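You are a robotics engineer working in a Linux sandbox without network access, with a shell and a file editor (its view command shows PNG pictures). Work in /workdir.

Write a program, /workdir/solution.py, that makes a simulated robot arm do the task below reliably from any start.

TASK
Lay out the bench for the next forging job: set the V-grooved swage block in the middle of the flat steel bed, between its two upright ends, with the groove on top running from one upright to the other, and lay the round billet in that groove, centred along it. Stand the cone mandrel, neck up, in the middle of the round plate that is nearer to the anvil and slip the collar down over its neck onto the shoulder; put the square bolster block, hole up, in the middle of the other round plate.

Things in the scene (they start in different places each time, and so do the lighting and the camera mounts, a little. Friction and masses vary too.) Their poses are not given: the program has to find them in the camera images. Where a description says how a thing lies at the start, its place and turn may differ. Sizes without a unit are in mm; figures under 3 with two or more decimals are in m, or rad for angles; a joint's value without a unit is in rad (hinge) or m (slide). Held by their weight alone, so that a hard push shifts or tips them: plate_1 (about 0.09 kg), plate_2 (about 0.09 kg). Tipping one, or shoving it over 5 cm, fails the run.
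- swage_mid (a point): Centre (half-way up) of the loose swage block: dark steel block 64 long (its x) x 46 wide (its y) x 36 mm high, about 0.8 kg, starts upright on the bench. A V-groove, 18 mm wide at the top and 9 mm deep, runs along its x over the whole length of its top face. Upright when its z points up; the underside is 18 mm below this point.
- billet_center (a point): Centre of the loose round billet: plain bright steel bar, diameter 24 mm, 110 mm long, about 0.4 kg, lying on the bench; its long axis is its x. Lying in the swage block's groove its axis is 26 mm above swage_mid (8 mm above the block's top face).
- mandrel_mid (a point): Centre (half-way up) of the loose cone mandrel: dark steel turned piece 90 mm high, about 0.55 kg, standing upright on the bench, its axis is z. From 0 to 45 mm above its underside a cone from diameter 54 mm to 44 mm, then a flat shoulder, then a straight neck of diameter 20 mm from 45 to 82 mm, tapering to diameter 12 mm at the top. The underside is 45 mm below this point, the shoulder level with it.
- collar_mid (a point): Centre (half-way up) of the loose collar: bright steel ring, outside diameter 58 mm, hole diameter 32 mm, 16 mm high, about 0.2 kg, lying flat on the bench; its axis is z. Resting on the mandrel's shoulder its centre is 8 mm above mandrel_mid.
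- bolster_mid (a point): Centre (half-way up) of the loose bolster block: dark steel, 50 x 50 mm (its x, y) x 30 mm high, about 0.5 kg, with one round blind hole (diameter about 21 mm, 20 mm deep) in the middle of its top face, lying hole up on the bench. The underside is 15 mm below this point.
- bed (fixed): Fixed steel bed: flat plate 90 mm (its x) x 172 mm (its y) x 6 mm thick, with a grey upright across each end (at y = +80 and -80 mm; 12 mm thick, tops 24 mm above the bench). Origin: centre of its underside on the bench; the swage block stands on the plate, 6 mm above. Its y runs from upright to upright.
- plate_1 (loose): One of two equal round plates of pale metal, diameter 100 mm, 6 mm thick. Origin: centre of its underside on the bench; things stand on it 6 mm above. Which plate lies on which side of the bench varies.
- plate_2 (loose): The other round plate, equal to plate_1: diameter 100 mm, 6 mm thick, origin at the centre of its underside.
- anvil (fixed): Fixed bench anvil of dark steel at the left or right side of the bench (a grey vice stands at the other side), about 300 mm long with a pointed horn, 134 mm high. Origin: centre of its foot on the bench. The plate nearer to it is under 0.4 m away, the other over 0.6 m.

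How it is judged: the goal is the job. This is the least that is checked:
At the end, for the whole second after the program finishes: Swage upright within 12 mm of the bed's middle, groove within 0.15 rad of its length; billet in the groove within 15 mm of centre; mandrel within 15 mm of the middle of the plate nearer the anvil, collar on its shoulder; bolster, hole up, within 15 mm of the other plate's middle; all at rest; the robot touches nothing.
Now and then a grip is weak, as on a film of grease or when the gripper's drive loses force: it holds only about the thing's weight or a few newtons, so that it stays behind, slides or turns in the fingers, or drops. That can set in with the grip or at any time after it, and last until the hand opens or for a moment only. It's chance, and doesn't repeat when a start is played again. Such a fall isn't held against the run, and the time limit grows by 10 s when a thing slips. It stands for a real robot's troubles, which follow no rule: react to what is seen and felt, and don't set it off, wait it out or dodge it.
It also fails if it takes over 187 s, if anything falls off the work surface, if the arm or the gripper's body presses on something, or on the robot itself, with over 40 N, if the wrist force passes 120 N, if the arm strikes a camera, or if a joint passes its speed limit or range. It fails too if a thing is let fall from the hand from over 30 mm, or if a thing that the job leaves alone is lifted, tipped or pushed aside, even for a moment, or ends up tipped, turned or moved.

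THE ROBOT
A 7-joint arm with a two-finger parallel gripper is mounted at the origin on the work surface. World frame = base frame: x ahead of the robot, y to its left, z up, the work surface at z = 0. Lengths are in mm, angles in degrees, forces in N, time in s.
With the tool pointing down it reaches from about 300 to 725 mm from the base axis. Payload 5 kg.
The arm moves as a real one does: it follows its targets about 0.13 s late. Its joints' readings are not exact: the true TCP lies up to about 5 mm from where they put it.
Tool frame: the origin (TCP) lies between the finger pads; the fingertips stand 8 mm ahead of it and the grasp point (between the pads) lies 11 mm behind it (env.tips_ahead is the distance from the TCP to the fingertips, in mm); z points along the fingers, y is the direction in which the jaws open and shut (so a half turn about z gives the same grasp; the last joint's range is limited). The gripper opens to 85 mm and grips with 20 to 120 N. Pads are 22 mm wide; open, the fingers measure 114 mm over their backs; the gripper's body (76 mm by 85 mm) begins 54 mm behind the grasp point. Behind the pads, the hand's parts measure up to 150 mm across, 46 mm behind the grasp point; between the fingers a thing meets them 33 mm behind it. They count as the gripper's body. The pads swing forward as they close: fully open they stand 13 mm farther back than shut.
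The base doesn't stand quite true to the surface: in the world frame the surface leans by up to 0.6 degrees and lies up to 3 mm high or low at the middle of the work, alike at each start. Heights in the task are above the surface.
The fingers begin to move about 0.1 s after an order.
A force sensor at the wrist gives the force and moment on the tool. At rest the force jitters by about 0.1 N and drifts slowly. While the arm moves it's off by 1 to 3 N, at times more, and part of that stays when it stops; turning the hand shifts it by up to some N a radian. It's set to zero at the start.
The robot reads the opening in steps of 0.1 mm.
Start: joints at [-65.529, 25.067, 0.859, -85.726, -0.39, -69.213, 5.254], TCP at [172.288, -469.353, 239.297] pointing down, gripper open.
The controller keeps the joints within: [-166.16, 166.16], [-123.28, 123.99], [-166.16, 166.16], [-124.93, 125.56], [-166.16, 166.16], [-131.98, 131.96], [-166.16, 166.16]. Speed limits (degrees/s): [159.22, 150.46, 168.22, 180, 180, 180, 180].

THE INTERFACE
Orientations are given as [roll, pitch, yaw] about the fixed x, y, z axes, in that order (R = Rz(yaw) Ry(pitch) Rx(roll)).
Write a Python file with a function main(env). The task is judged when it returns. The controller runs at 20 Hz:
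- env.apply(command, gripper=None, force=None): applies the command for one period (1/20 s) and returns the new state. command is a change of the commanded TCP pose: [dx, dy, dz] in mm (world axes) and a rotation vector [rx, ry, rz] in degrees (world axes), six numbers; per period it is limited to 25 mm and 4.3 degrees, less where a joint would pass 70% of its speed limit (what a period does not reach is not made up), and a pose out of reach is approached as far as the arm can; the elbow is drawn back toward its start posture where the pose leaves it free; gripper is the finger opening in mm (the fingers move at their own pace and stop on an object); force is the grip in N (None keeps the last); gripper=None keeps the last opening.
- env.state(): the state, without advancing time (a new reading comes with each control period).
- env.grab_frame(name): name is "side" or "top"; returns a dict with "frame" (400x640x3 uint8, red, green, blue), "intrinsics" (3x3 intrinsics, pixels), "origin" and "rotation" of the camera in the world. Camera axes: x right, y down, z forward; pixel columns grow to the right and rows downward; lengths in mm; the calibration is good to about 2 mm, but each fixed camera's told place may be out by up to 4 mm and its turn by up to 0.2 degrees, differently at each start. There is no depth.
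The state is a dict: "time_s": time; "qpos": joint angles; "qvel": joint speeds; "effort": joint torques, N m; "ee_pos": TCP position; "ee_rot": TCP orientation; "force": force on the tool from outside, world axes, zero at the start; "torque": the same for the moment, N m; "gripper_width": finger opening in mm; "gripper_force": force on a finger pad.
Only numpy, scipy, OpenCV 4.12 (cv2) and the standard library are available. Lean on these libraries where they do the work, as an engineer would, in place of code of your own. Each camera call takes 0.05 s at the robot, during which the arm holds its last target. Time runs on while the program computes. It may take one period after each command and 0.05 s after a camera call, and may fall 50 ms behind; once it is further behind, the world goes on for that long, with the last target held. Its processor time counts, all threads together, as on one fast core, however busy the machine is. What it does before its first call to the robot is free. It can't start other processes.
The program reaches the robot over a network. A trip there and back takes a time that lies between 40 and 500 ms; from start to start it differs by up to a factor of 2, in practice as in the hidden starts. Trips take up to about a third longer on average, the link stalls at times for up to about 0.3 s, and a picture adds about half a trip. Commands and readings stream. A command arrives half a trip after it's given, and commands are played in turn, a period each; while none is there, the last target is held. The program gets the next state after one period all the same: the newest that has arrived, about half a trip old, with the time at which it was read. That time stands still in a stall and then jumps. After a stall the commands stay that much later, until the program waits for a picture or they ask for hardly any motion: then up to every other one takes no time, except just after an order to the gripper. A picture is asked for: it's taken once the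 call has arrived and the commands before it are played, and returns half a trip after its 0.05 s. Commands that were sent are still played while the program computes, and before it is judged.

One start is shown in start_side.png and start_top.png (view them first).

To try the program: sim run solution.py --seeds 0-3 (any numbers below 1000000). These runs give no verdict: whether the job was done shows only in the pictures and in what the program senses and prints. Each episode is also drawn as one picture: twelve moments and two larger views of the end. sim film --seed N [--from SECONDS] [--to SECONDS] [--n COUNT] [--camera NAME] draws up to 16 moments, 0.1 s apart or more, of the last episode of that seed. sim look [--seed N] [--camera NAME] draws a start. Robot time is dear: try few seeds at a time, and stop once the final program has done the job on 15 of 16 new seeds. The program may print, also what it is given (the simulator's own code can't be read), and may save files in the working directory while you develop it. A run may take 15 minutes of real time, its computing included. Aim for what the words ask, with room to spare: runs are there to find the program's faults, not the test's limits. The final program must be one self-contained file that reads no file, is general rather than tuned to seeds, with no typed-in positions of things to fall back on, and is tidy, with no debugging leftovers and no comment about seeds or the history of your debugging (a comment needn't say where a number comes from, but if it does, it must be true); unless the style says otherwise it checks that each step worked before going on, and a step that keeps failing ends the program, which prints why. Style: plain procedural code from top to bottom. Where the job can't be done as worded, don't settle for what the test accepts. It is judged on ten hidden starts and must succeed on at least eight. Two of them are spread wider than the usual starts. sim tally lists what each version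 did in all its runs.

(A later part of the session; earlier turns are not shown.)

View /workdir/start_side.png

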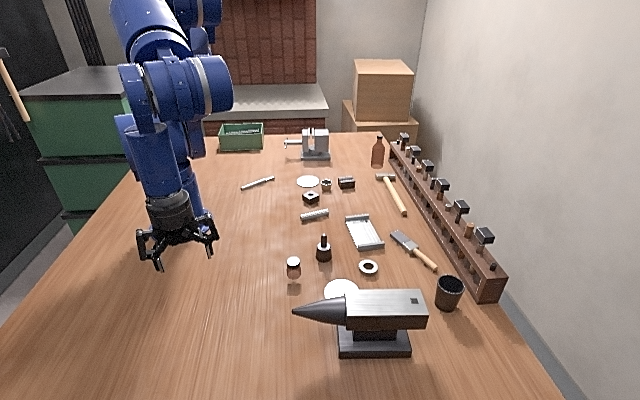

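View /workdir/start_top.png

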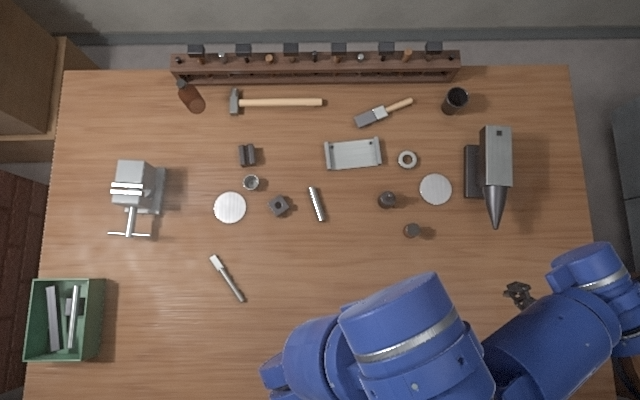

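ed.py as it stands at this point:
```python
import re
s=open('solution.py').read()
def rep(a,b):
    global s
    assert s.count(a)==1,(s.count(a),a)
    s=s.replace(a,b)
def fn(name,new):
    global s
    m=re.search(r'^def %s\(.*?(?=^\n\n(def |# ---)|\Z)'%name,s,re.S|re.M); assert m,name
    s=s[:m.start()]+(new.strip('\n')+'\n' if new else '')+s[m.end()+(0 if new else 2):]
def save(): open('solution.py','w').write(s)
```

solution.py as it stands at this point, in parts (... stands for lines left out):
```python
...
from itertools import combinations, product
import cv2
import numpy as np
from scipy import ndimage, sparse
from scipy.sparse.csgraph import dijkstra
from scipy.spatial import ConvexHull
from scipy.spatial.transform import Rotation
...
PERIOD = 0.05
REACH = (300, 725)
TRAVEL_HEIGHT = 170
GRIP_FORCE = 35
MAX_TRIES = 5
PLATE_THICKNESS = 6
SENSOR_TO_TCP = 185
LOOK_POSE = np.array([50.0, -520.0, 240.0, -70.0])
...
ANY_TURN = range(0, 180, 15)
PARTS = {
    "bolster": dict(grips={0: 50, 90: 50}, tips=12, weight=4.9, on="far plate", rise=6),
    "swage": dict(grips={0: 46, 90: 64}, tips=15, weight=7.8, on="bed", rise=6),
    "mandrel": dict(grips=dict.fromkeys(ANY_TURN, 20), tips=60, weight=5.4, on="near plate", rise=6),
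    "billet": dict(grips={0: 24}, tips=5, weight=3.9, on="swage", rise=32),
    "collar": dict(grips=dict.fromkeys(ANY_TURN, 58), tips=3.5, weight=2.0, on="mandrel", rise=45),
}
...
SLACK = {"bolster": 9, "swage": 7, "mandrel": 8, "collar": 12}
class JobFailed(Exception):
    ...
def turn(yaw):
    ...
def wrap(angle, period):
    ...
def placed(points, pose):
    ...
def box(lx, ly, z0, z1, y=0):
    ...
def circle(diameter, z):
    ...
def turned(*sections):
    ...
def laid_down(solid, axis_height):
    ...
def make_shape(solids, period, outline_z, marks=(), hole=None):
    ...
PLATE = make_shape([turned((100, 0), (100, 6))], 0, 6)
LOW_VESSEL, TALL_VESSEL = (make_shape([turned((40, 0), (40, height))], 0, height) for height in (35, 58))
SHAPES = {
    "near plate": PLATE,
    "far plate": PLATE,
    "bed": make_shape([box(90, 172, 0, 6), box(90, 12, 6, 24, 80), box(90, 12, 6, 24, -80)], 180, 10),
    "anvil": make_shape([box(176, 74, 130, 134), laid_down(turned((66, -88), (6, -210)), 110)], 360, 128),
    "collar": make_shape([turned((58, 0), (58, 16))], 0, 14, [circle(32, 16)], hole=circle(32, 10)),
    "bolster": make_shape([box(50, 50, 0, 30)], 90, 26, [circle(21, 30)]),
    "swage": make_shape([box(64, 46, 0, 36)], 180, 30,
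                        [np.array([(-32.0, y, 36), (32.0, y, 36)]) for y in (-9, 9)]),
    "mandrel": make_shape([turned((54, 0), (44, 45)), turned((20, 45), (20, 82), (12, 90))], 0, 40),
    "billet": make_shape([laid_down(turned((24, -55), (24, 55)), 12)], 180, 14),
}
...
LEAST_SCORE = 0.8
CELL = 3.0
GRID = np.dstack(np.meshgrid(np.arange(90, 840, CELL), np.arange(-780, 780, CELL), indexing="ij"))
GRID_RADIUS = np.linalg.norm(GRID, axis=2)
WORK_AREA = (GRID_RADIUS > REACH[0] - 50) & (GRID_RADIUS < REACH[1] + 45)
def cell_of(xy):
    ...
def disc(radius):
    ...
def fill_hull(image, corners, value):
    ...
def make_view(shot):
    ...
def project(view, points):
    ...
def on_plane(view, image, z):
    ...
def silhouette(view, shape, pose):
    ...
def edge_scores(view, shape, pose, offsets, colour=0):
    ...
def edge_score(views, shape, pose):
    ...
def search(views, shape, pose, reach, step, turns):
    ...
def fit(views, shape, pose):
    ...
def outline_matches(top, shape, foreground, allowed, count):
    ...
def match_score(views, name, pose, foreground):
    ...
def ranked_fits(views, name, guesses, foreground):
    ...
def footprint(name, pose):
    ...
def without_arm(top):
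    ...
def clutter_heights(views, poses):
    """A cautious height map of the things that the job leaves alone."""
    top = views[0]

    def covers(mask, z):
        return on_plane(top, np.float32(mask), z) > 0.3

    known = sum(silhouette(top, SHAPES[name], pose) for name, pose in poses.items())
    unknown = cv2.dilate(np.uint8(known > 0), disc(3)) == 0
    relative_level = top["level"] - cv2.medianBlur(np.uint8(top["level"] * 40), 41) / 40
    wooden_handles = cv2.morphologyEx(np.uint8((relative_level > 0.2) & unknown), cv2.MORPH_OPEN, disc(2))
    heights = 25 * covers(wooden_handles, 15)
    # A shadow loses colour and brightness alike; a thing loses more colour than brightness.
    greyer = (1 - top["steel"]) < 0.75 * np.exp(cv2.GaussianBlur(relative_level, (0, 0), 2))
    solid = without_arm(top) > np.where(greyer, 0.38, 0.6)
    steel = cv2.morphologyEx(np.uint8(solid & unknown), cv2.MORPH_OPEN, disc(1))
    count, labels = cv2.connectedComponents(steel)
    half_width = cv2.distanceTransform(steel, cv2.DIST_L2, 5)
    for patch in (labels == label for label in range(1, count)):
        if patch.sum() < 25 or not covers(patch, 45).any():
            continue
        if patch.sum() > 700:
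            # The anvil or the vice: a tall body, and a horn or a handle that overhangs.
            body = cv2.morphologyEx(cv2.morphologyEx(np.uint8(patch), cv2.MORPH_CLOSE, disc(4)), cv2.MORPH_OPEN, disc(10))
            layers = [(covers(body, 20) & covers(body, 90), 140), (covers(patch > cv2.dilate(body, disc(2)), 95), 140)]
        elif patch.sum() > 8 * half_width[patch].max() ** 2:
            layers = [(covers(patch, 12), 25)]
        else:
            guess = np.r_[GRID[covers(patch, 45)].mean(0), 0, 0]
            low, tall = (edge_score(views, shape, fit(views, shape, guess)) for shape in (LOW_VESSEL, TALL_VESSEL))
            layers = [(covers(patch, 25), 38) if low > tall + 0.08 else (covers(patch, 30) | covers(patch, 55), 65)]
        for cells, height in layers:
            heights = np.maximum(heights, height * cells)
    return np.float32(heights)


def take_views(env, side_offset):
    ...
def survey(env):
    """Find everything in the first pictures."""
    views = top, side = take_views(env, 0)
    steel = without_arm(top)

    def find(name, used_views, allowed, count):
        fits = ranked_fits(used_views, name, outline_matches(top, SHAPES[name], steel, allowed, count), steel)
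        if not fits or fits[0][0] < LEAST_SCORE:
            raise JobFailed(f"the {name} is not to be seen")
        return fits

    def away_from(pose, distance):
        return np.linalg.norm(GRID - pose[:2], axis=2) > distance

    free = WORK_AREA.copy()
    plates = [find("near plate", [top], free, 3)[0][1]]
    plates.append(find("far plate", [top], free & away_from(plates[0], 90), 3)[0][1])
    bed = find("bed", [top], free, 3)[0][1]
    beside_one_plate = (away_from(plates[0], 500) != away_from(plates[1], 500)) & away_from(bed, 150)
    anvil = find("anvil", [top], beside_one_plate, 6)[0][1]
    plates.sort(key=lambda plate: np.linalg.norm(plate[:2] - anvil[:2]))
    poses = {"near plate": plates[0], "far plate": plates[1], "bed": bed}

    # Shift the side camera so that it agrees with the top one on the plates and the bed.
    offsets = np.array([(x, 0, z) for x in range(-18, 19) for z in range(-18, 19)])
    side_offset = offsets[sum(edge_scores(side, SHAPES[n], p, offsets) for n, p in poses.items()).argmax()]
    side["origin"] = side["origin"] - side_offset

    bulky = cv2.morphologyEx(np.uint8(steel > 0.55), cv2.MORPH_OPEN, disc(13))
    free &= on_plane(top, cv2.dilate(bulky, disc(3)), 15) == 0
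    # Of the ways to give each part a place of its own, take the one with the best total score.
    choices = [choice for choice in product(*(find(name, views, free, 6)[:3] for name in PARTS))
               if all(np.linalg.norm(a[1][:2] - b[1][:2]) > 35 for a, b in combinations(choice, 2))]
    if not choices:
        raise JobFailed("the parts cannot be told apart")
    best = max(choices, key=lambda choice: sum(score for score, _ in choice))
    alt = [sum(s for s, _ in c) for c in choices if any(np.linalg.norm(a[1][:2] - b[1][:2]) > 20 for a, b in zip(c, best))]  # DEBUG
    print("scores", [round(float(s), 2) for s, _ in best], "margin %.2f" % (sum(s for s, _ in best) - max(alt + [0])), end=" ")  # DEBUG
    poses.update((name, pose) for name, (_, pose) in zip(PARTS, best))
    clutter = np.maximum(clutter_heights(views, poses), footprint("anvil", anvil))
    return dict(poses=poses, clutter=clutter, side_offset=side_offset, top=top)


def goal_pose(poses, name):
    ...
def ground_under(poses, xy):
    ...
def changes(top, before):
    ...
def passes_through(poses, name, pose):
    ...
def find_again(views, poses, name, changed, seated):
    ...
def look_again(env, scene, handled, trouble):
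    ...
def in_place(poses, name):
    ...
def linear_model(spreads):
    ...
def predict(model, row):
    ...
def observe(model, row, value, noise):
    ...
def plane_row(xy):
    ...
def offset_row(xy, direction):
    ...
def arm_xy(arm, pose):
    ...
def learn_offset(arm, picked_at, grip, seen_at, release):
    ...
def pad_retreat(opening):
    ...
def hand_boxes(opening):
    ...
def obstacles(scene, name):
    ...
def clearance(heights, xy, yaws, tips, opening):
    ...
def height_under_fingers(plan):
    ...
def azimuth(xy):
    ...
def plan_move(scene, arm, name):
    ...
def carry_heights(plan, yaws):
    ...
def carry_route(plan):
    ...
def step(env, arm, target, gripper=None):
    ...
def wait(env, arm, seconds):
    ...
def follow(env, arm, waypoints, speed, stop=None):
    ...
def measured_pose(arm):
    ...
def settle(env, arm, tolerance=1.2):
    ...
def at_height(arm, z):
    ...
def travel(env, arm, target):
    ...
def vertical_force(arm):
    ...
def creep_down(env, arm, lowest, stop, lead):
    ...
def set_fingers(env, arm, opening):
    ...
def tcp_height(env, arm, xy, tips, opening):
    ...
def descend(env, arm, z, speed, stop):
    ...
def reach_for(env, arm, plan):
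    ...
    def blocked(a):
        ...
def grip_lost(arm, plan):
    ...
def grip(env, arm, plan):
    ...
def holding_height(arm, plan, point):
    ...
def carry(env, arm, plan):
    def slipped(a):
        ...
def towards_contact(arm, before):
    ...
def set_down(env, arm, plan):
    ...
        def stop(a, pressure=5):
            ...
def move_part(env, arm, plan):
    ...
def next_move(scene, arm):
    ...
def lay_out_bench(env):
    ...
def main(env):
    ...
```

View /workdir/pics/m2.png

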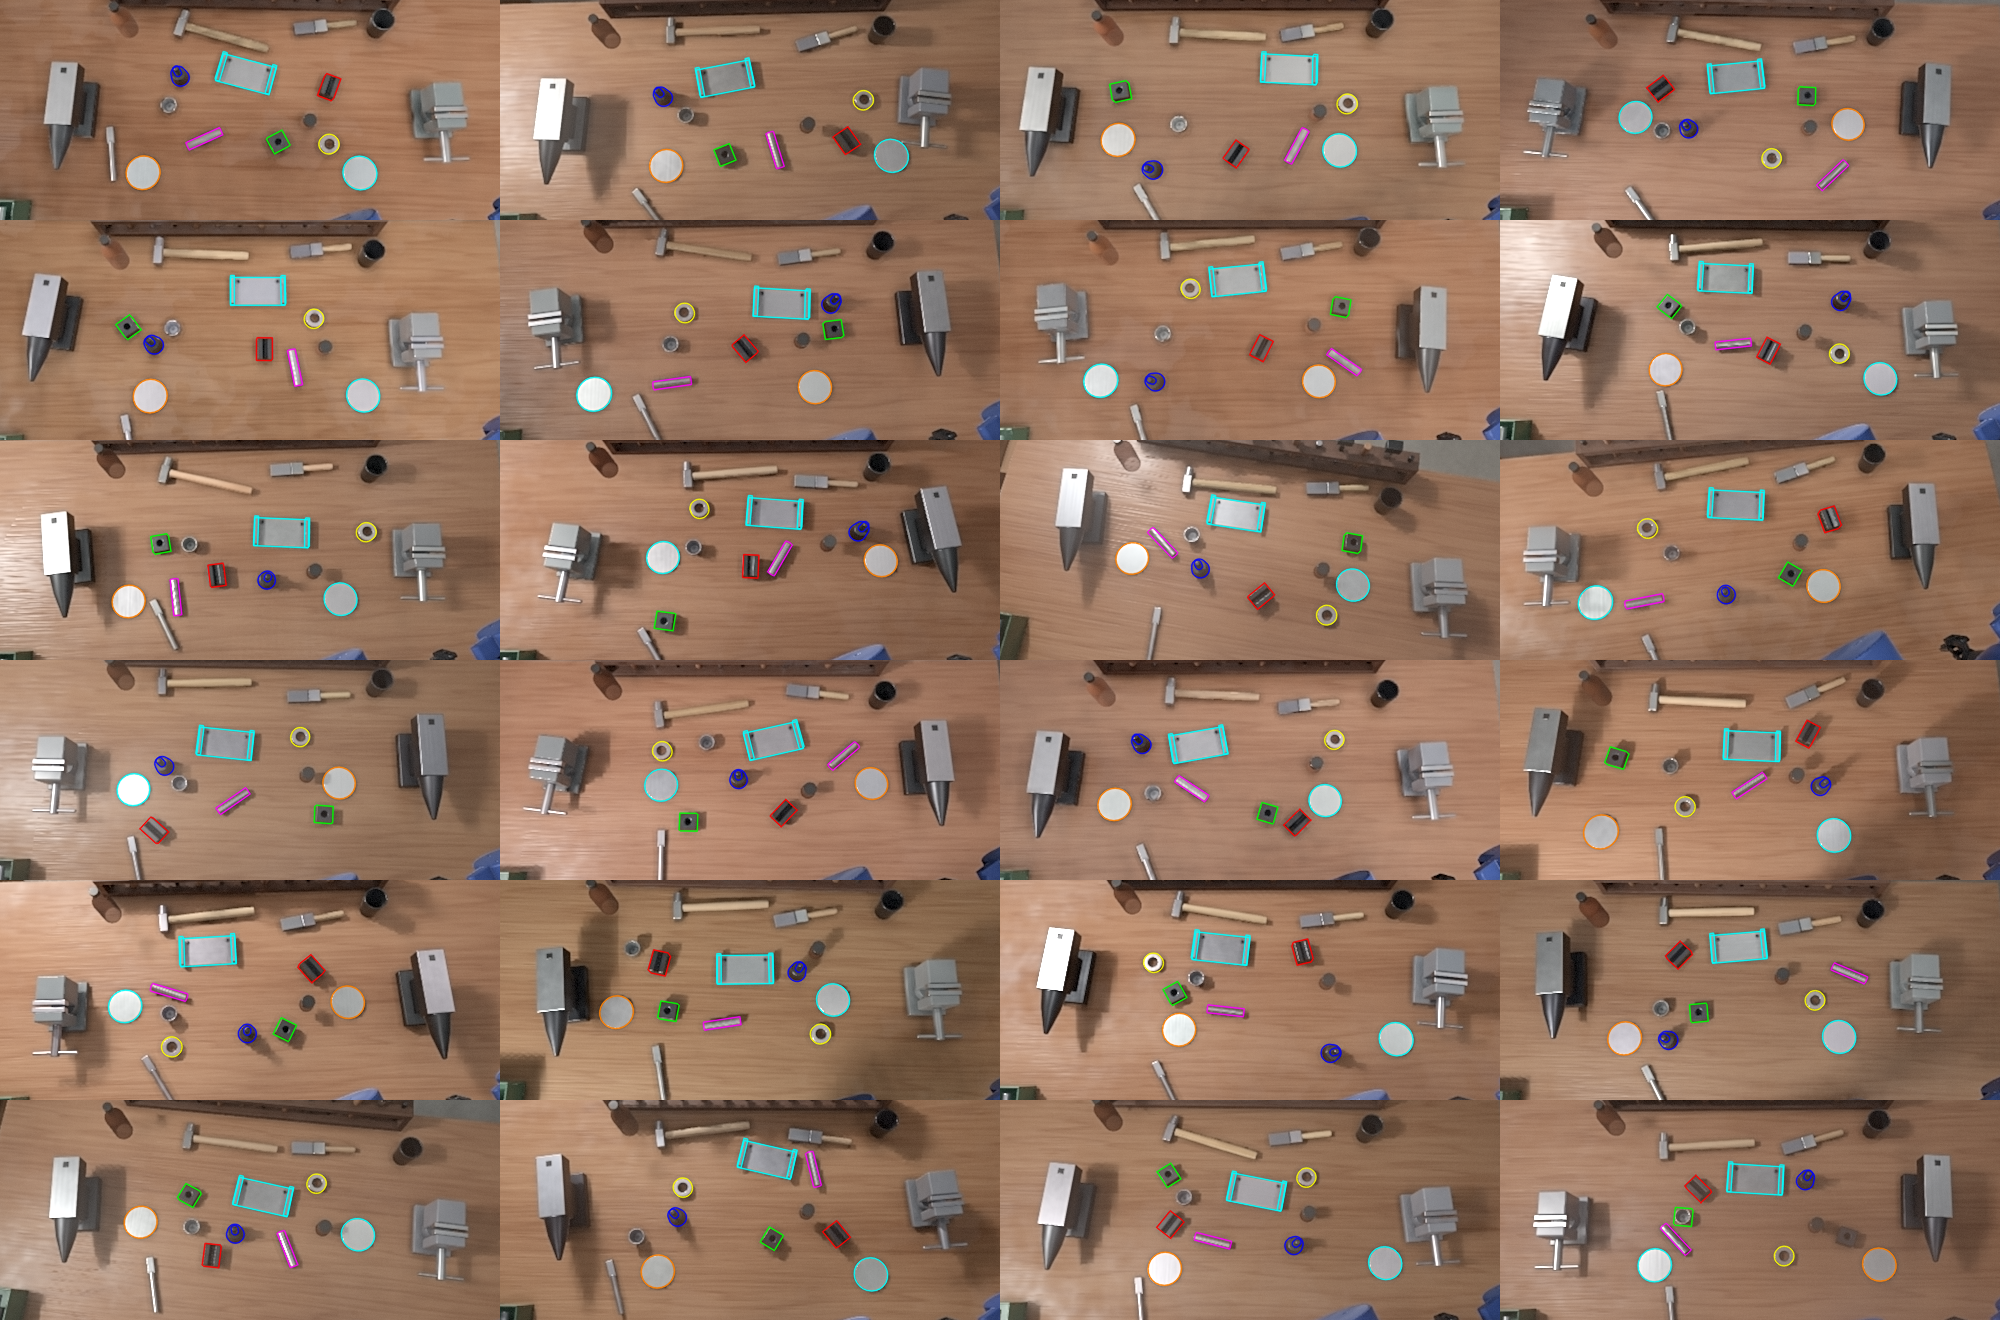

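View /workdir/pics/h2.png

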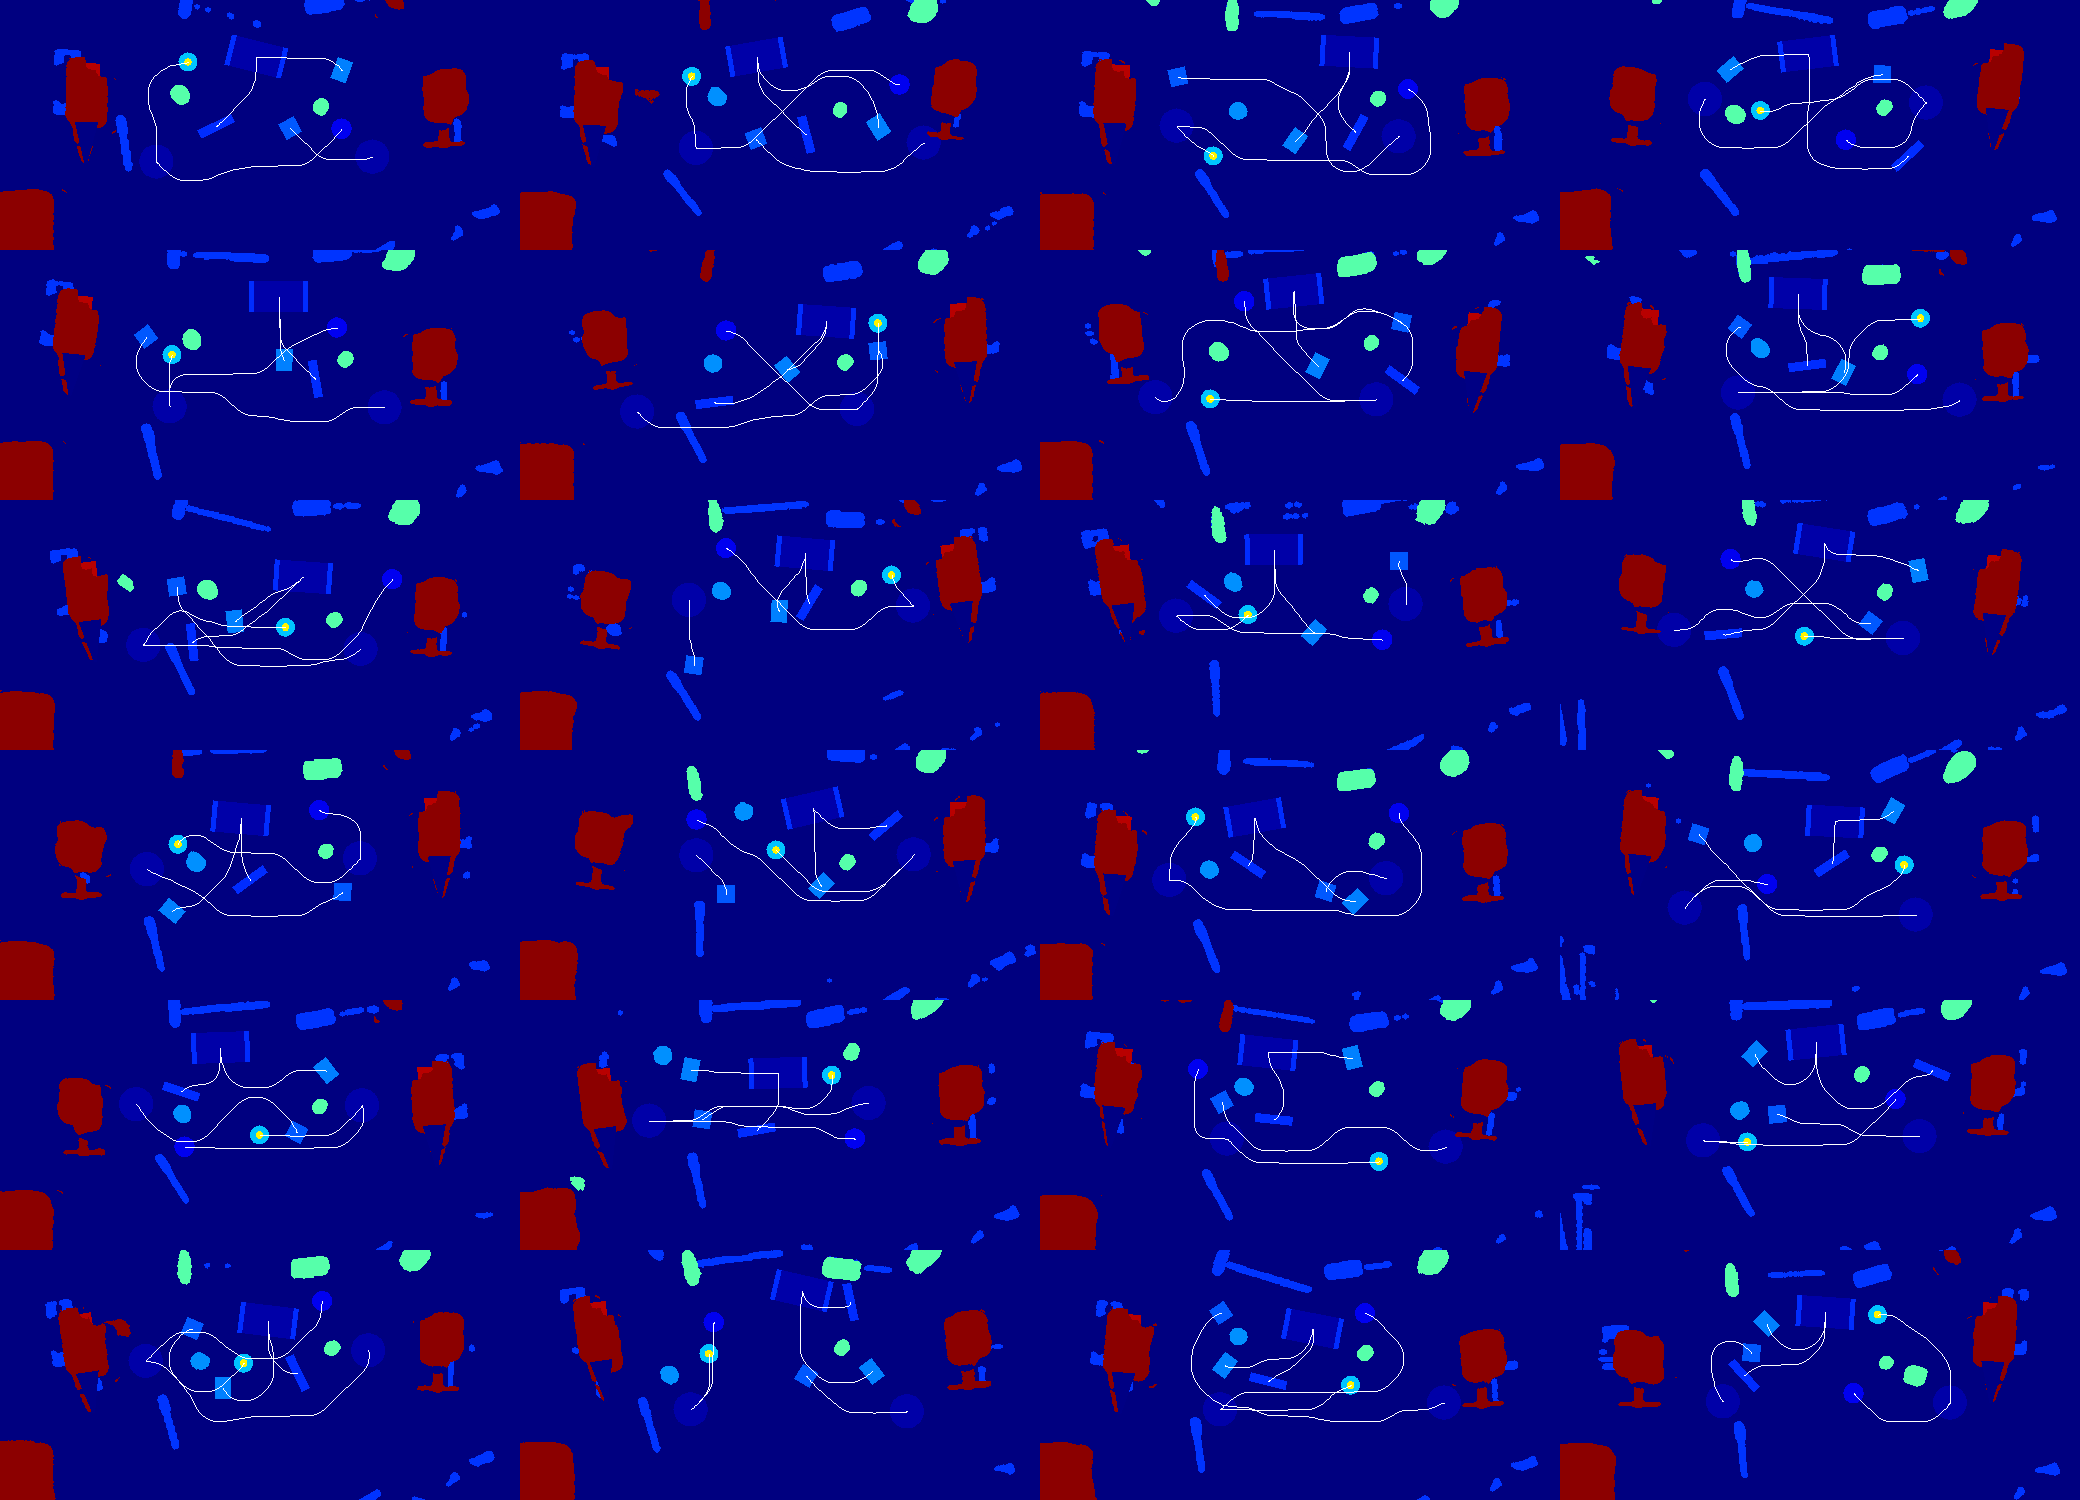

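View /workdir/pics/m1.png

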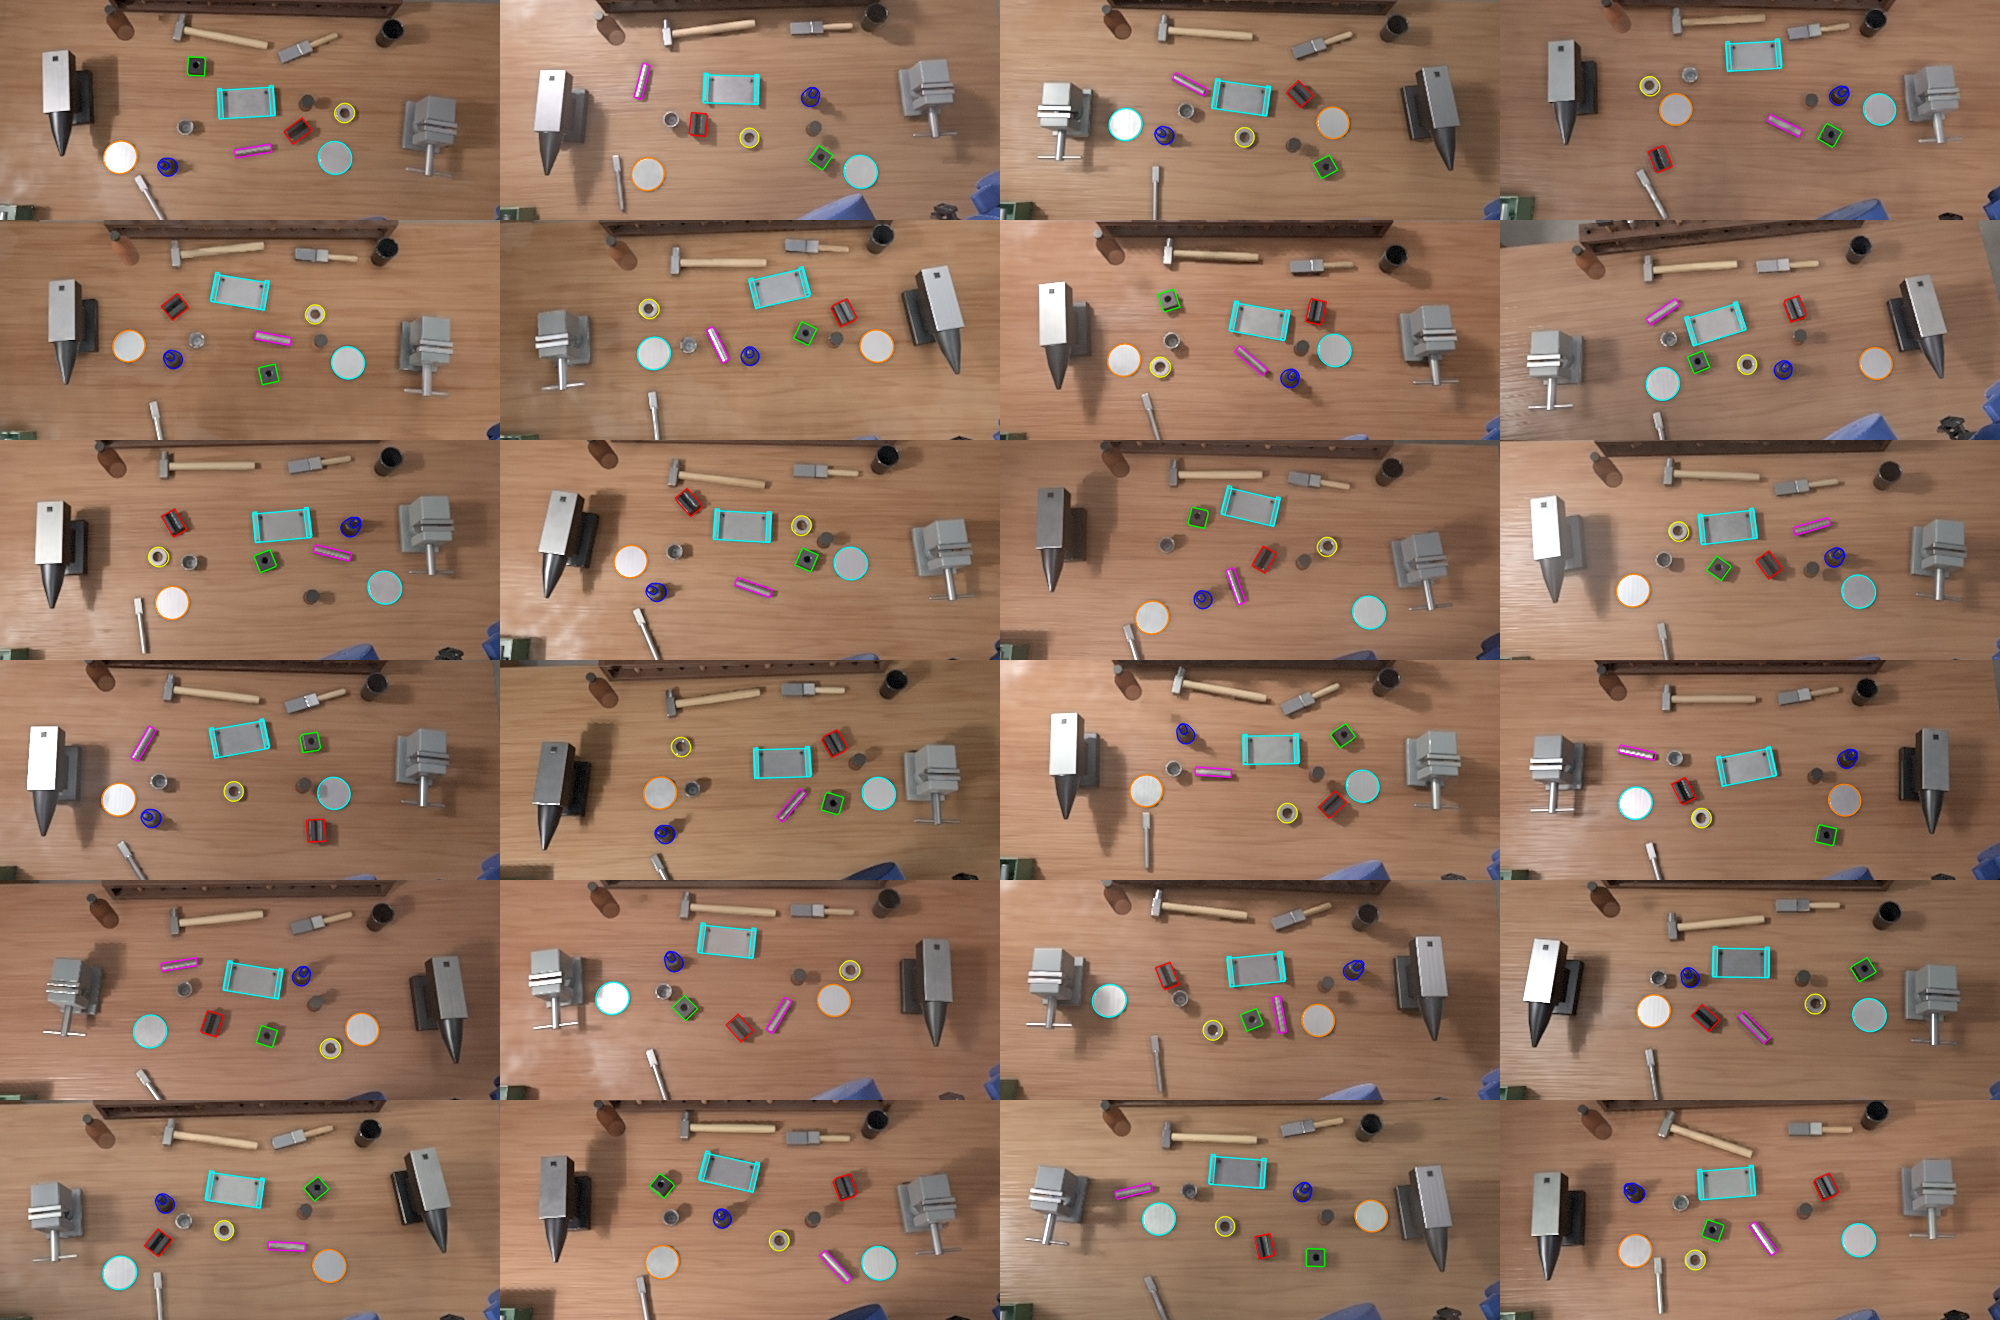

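```bash
cd /workdir; cat > e6.py <<'E'
from ed import *
import ed
rep("find(name, views, free, 6)[:3]","find(name, views, free, 11)[:3]")
rep("patch.sum() > 8 *","patch.sum() > 6.5 *")
rep('''    unknown = cv2.dilate(np.uint8(known > 0), disc(3)) == 0
''','''    mapped = np.zeros_like(known)
    fill_hull(mapped, project(top, np.c_[GRID[[0, 0, -1, -1], [0, -1, 0, -1]], np.zeros(4)]), 1)
    unknown = mapped > cv2.dilate(np.uint8(known > 0), disc(3))
''')
rep('''    half_width = cv2.distanceTransform(steel, cv2.DIST_L2, 5)
    for patch in (labels == label for label in range(1, count)):
''','''    for patch in (labels == label for label in range(1, count)):
        patch &= top["steel"] > 0.55 * top["steel"][patch].max()
''')
rep("half_width[patch].max() ** 2","cv2.distanceTransform(np.uint8(patch), cv2.DIST_L2, 5).max() ** 2")
ed.save()
E
python3 e6.py; sed -i 's/\*1.8)/*1.7)/' t4.py; OMP_NUM_THREADS=1 python3 t4.py > t4.log; sort -k9,9n t4.log | head -5; tail -1 t4.log; grep -E ' -?[0-4]\(' t4.log
```

View /workdir/pics/h2.png

```text
24 scores [1.88, 1.65, 1.65, 1.48, 1.88] margin 0.17 t 5.8 2.5 34(30,f0) 11(30,f0) 33(30,f0) 50(30,f0) 33(27,f0)
10 scores [1.69, 1.77, 1.35, 1.32, 1.84] margin 0.29 t 6.9 2.8 37(30,f0) 25(30,f0) 50(30,f0) 23(30,f0) 50(27,f0)
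69 scores [1.64, 1.62, 1.41, 1.61, 1.76] margin 0.29 t 6.6 2.7 50(30,f0) 47(30,f0) 50(30,f0) 15(30,f0) 50(27,f0)
11 scores [1.83, 1.73, 1.56, 1.41, 1.76] margin 0.32 t 7.7 3.3 50(30,f0) 50(30,f0) 50(30,f0) 12(22,f0) 50(27,f0)
37 scores [1.78, 1.68, 1.48, 1.62, 1.33] margin 0.34 t 7.3 3.3 24(30,f0) 19(30,f0) 50(30,f0) 50(30,f0) 40(27,f0)
71 scores [1.25, 1.34, 1.51, 1.4, 1.67] margin 0.43 t 5.7 3.3 32(30,f0) 44(21,f0) 49(30,f0) 2(22,f0) 50(27,f0)
12 scores [1.57, 1.78, 1.65, 2.11, 1.83] margin 0.57 t 7.3 4.6 2(30,f0) 33(30,f0) 22(30,f0) 50(30,f0) 22(27,f0)
17 scores [1.68, 1.69, 1.54, 1.39, 1.8] margin 0.40 t 7.3 3.3 50(30,f0) 50(30,f0) 50(30,f0) 1(30,f0) 50(27,f0)
59 scores [1.88, 1.64, 1.52, 1.62, 1.65] margin 0.46 t 7.7 3.8 0(16,f0) 22(30,f0) 50(30,f0) 47(30,f0) 30(27,f0)
64 scores [1.85, 1.74, 1.6, 1.52, 1.68] margin 0.37 t 5.6 3.6 19(30,f0) 28(30,f0) 50(30,f0) 0(16,f0) 24(27,f0)
71 scores [1.25, 1.34, 1.51, 1.4, 1.67] margin 0.43 t 5.7 3.3 32(30,f0) 44(21,f0) 49(30,f0) 2(22,f0) 50(27,f0)
```

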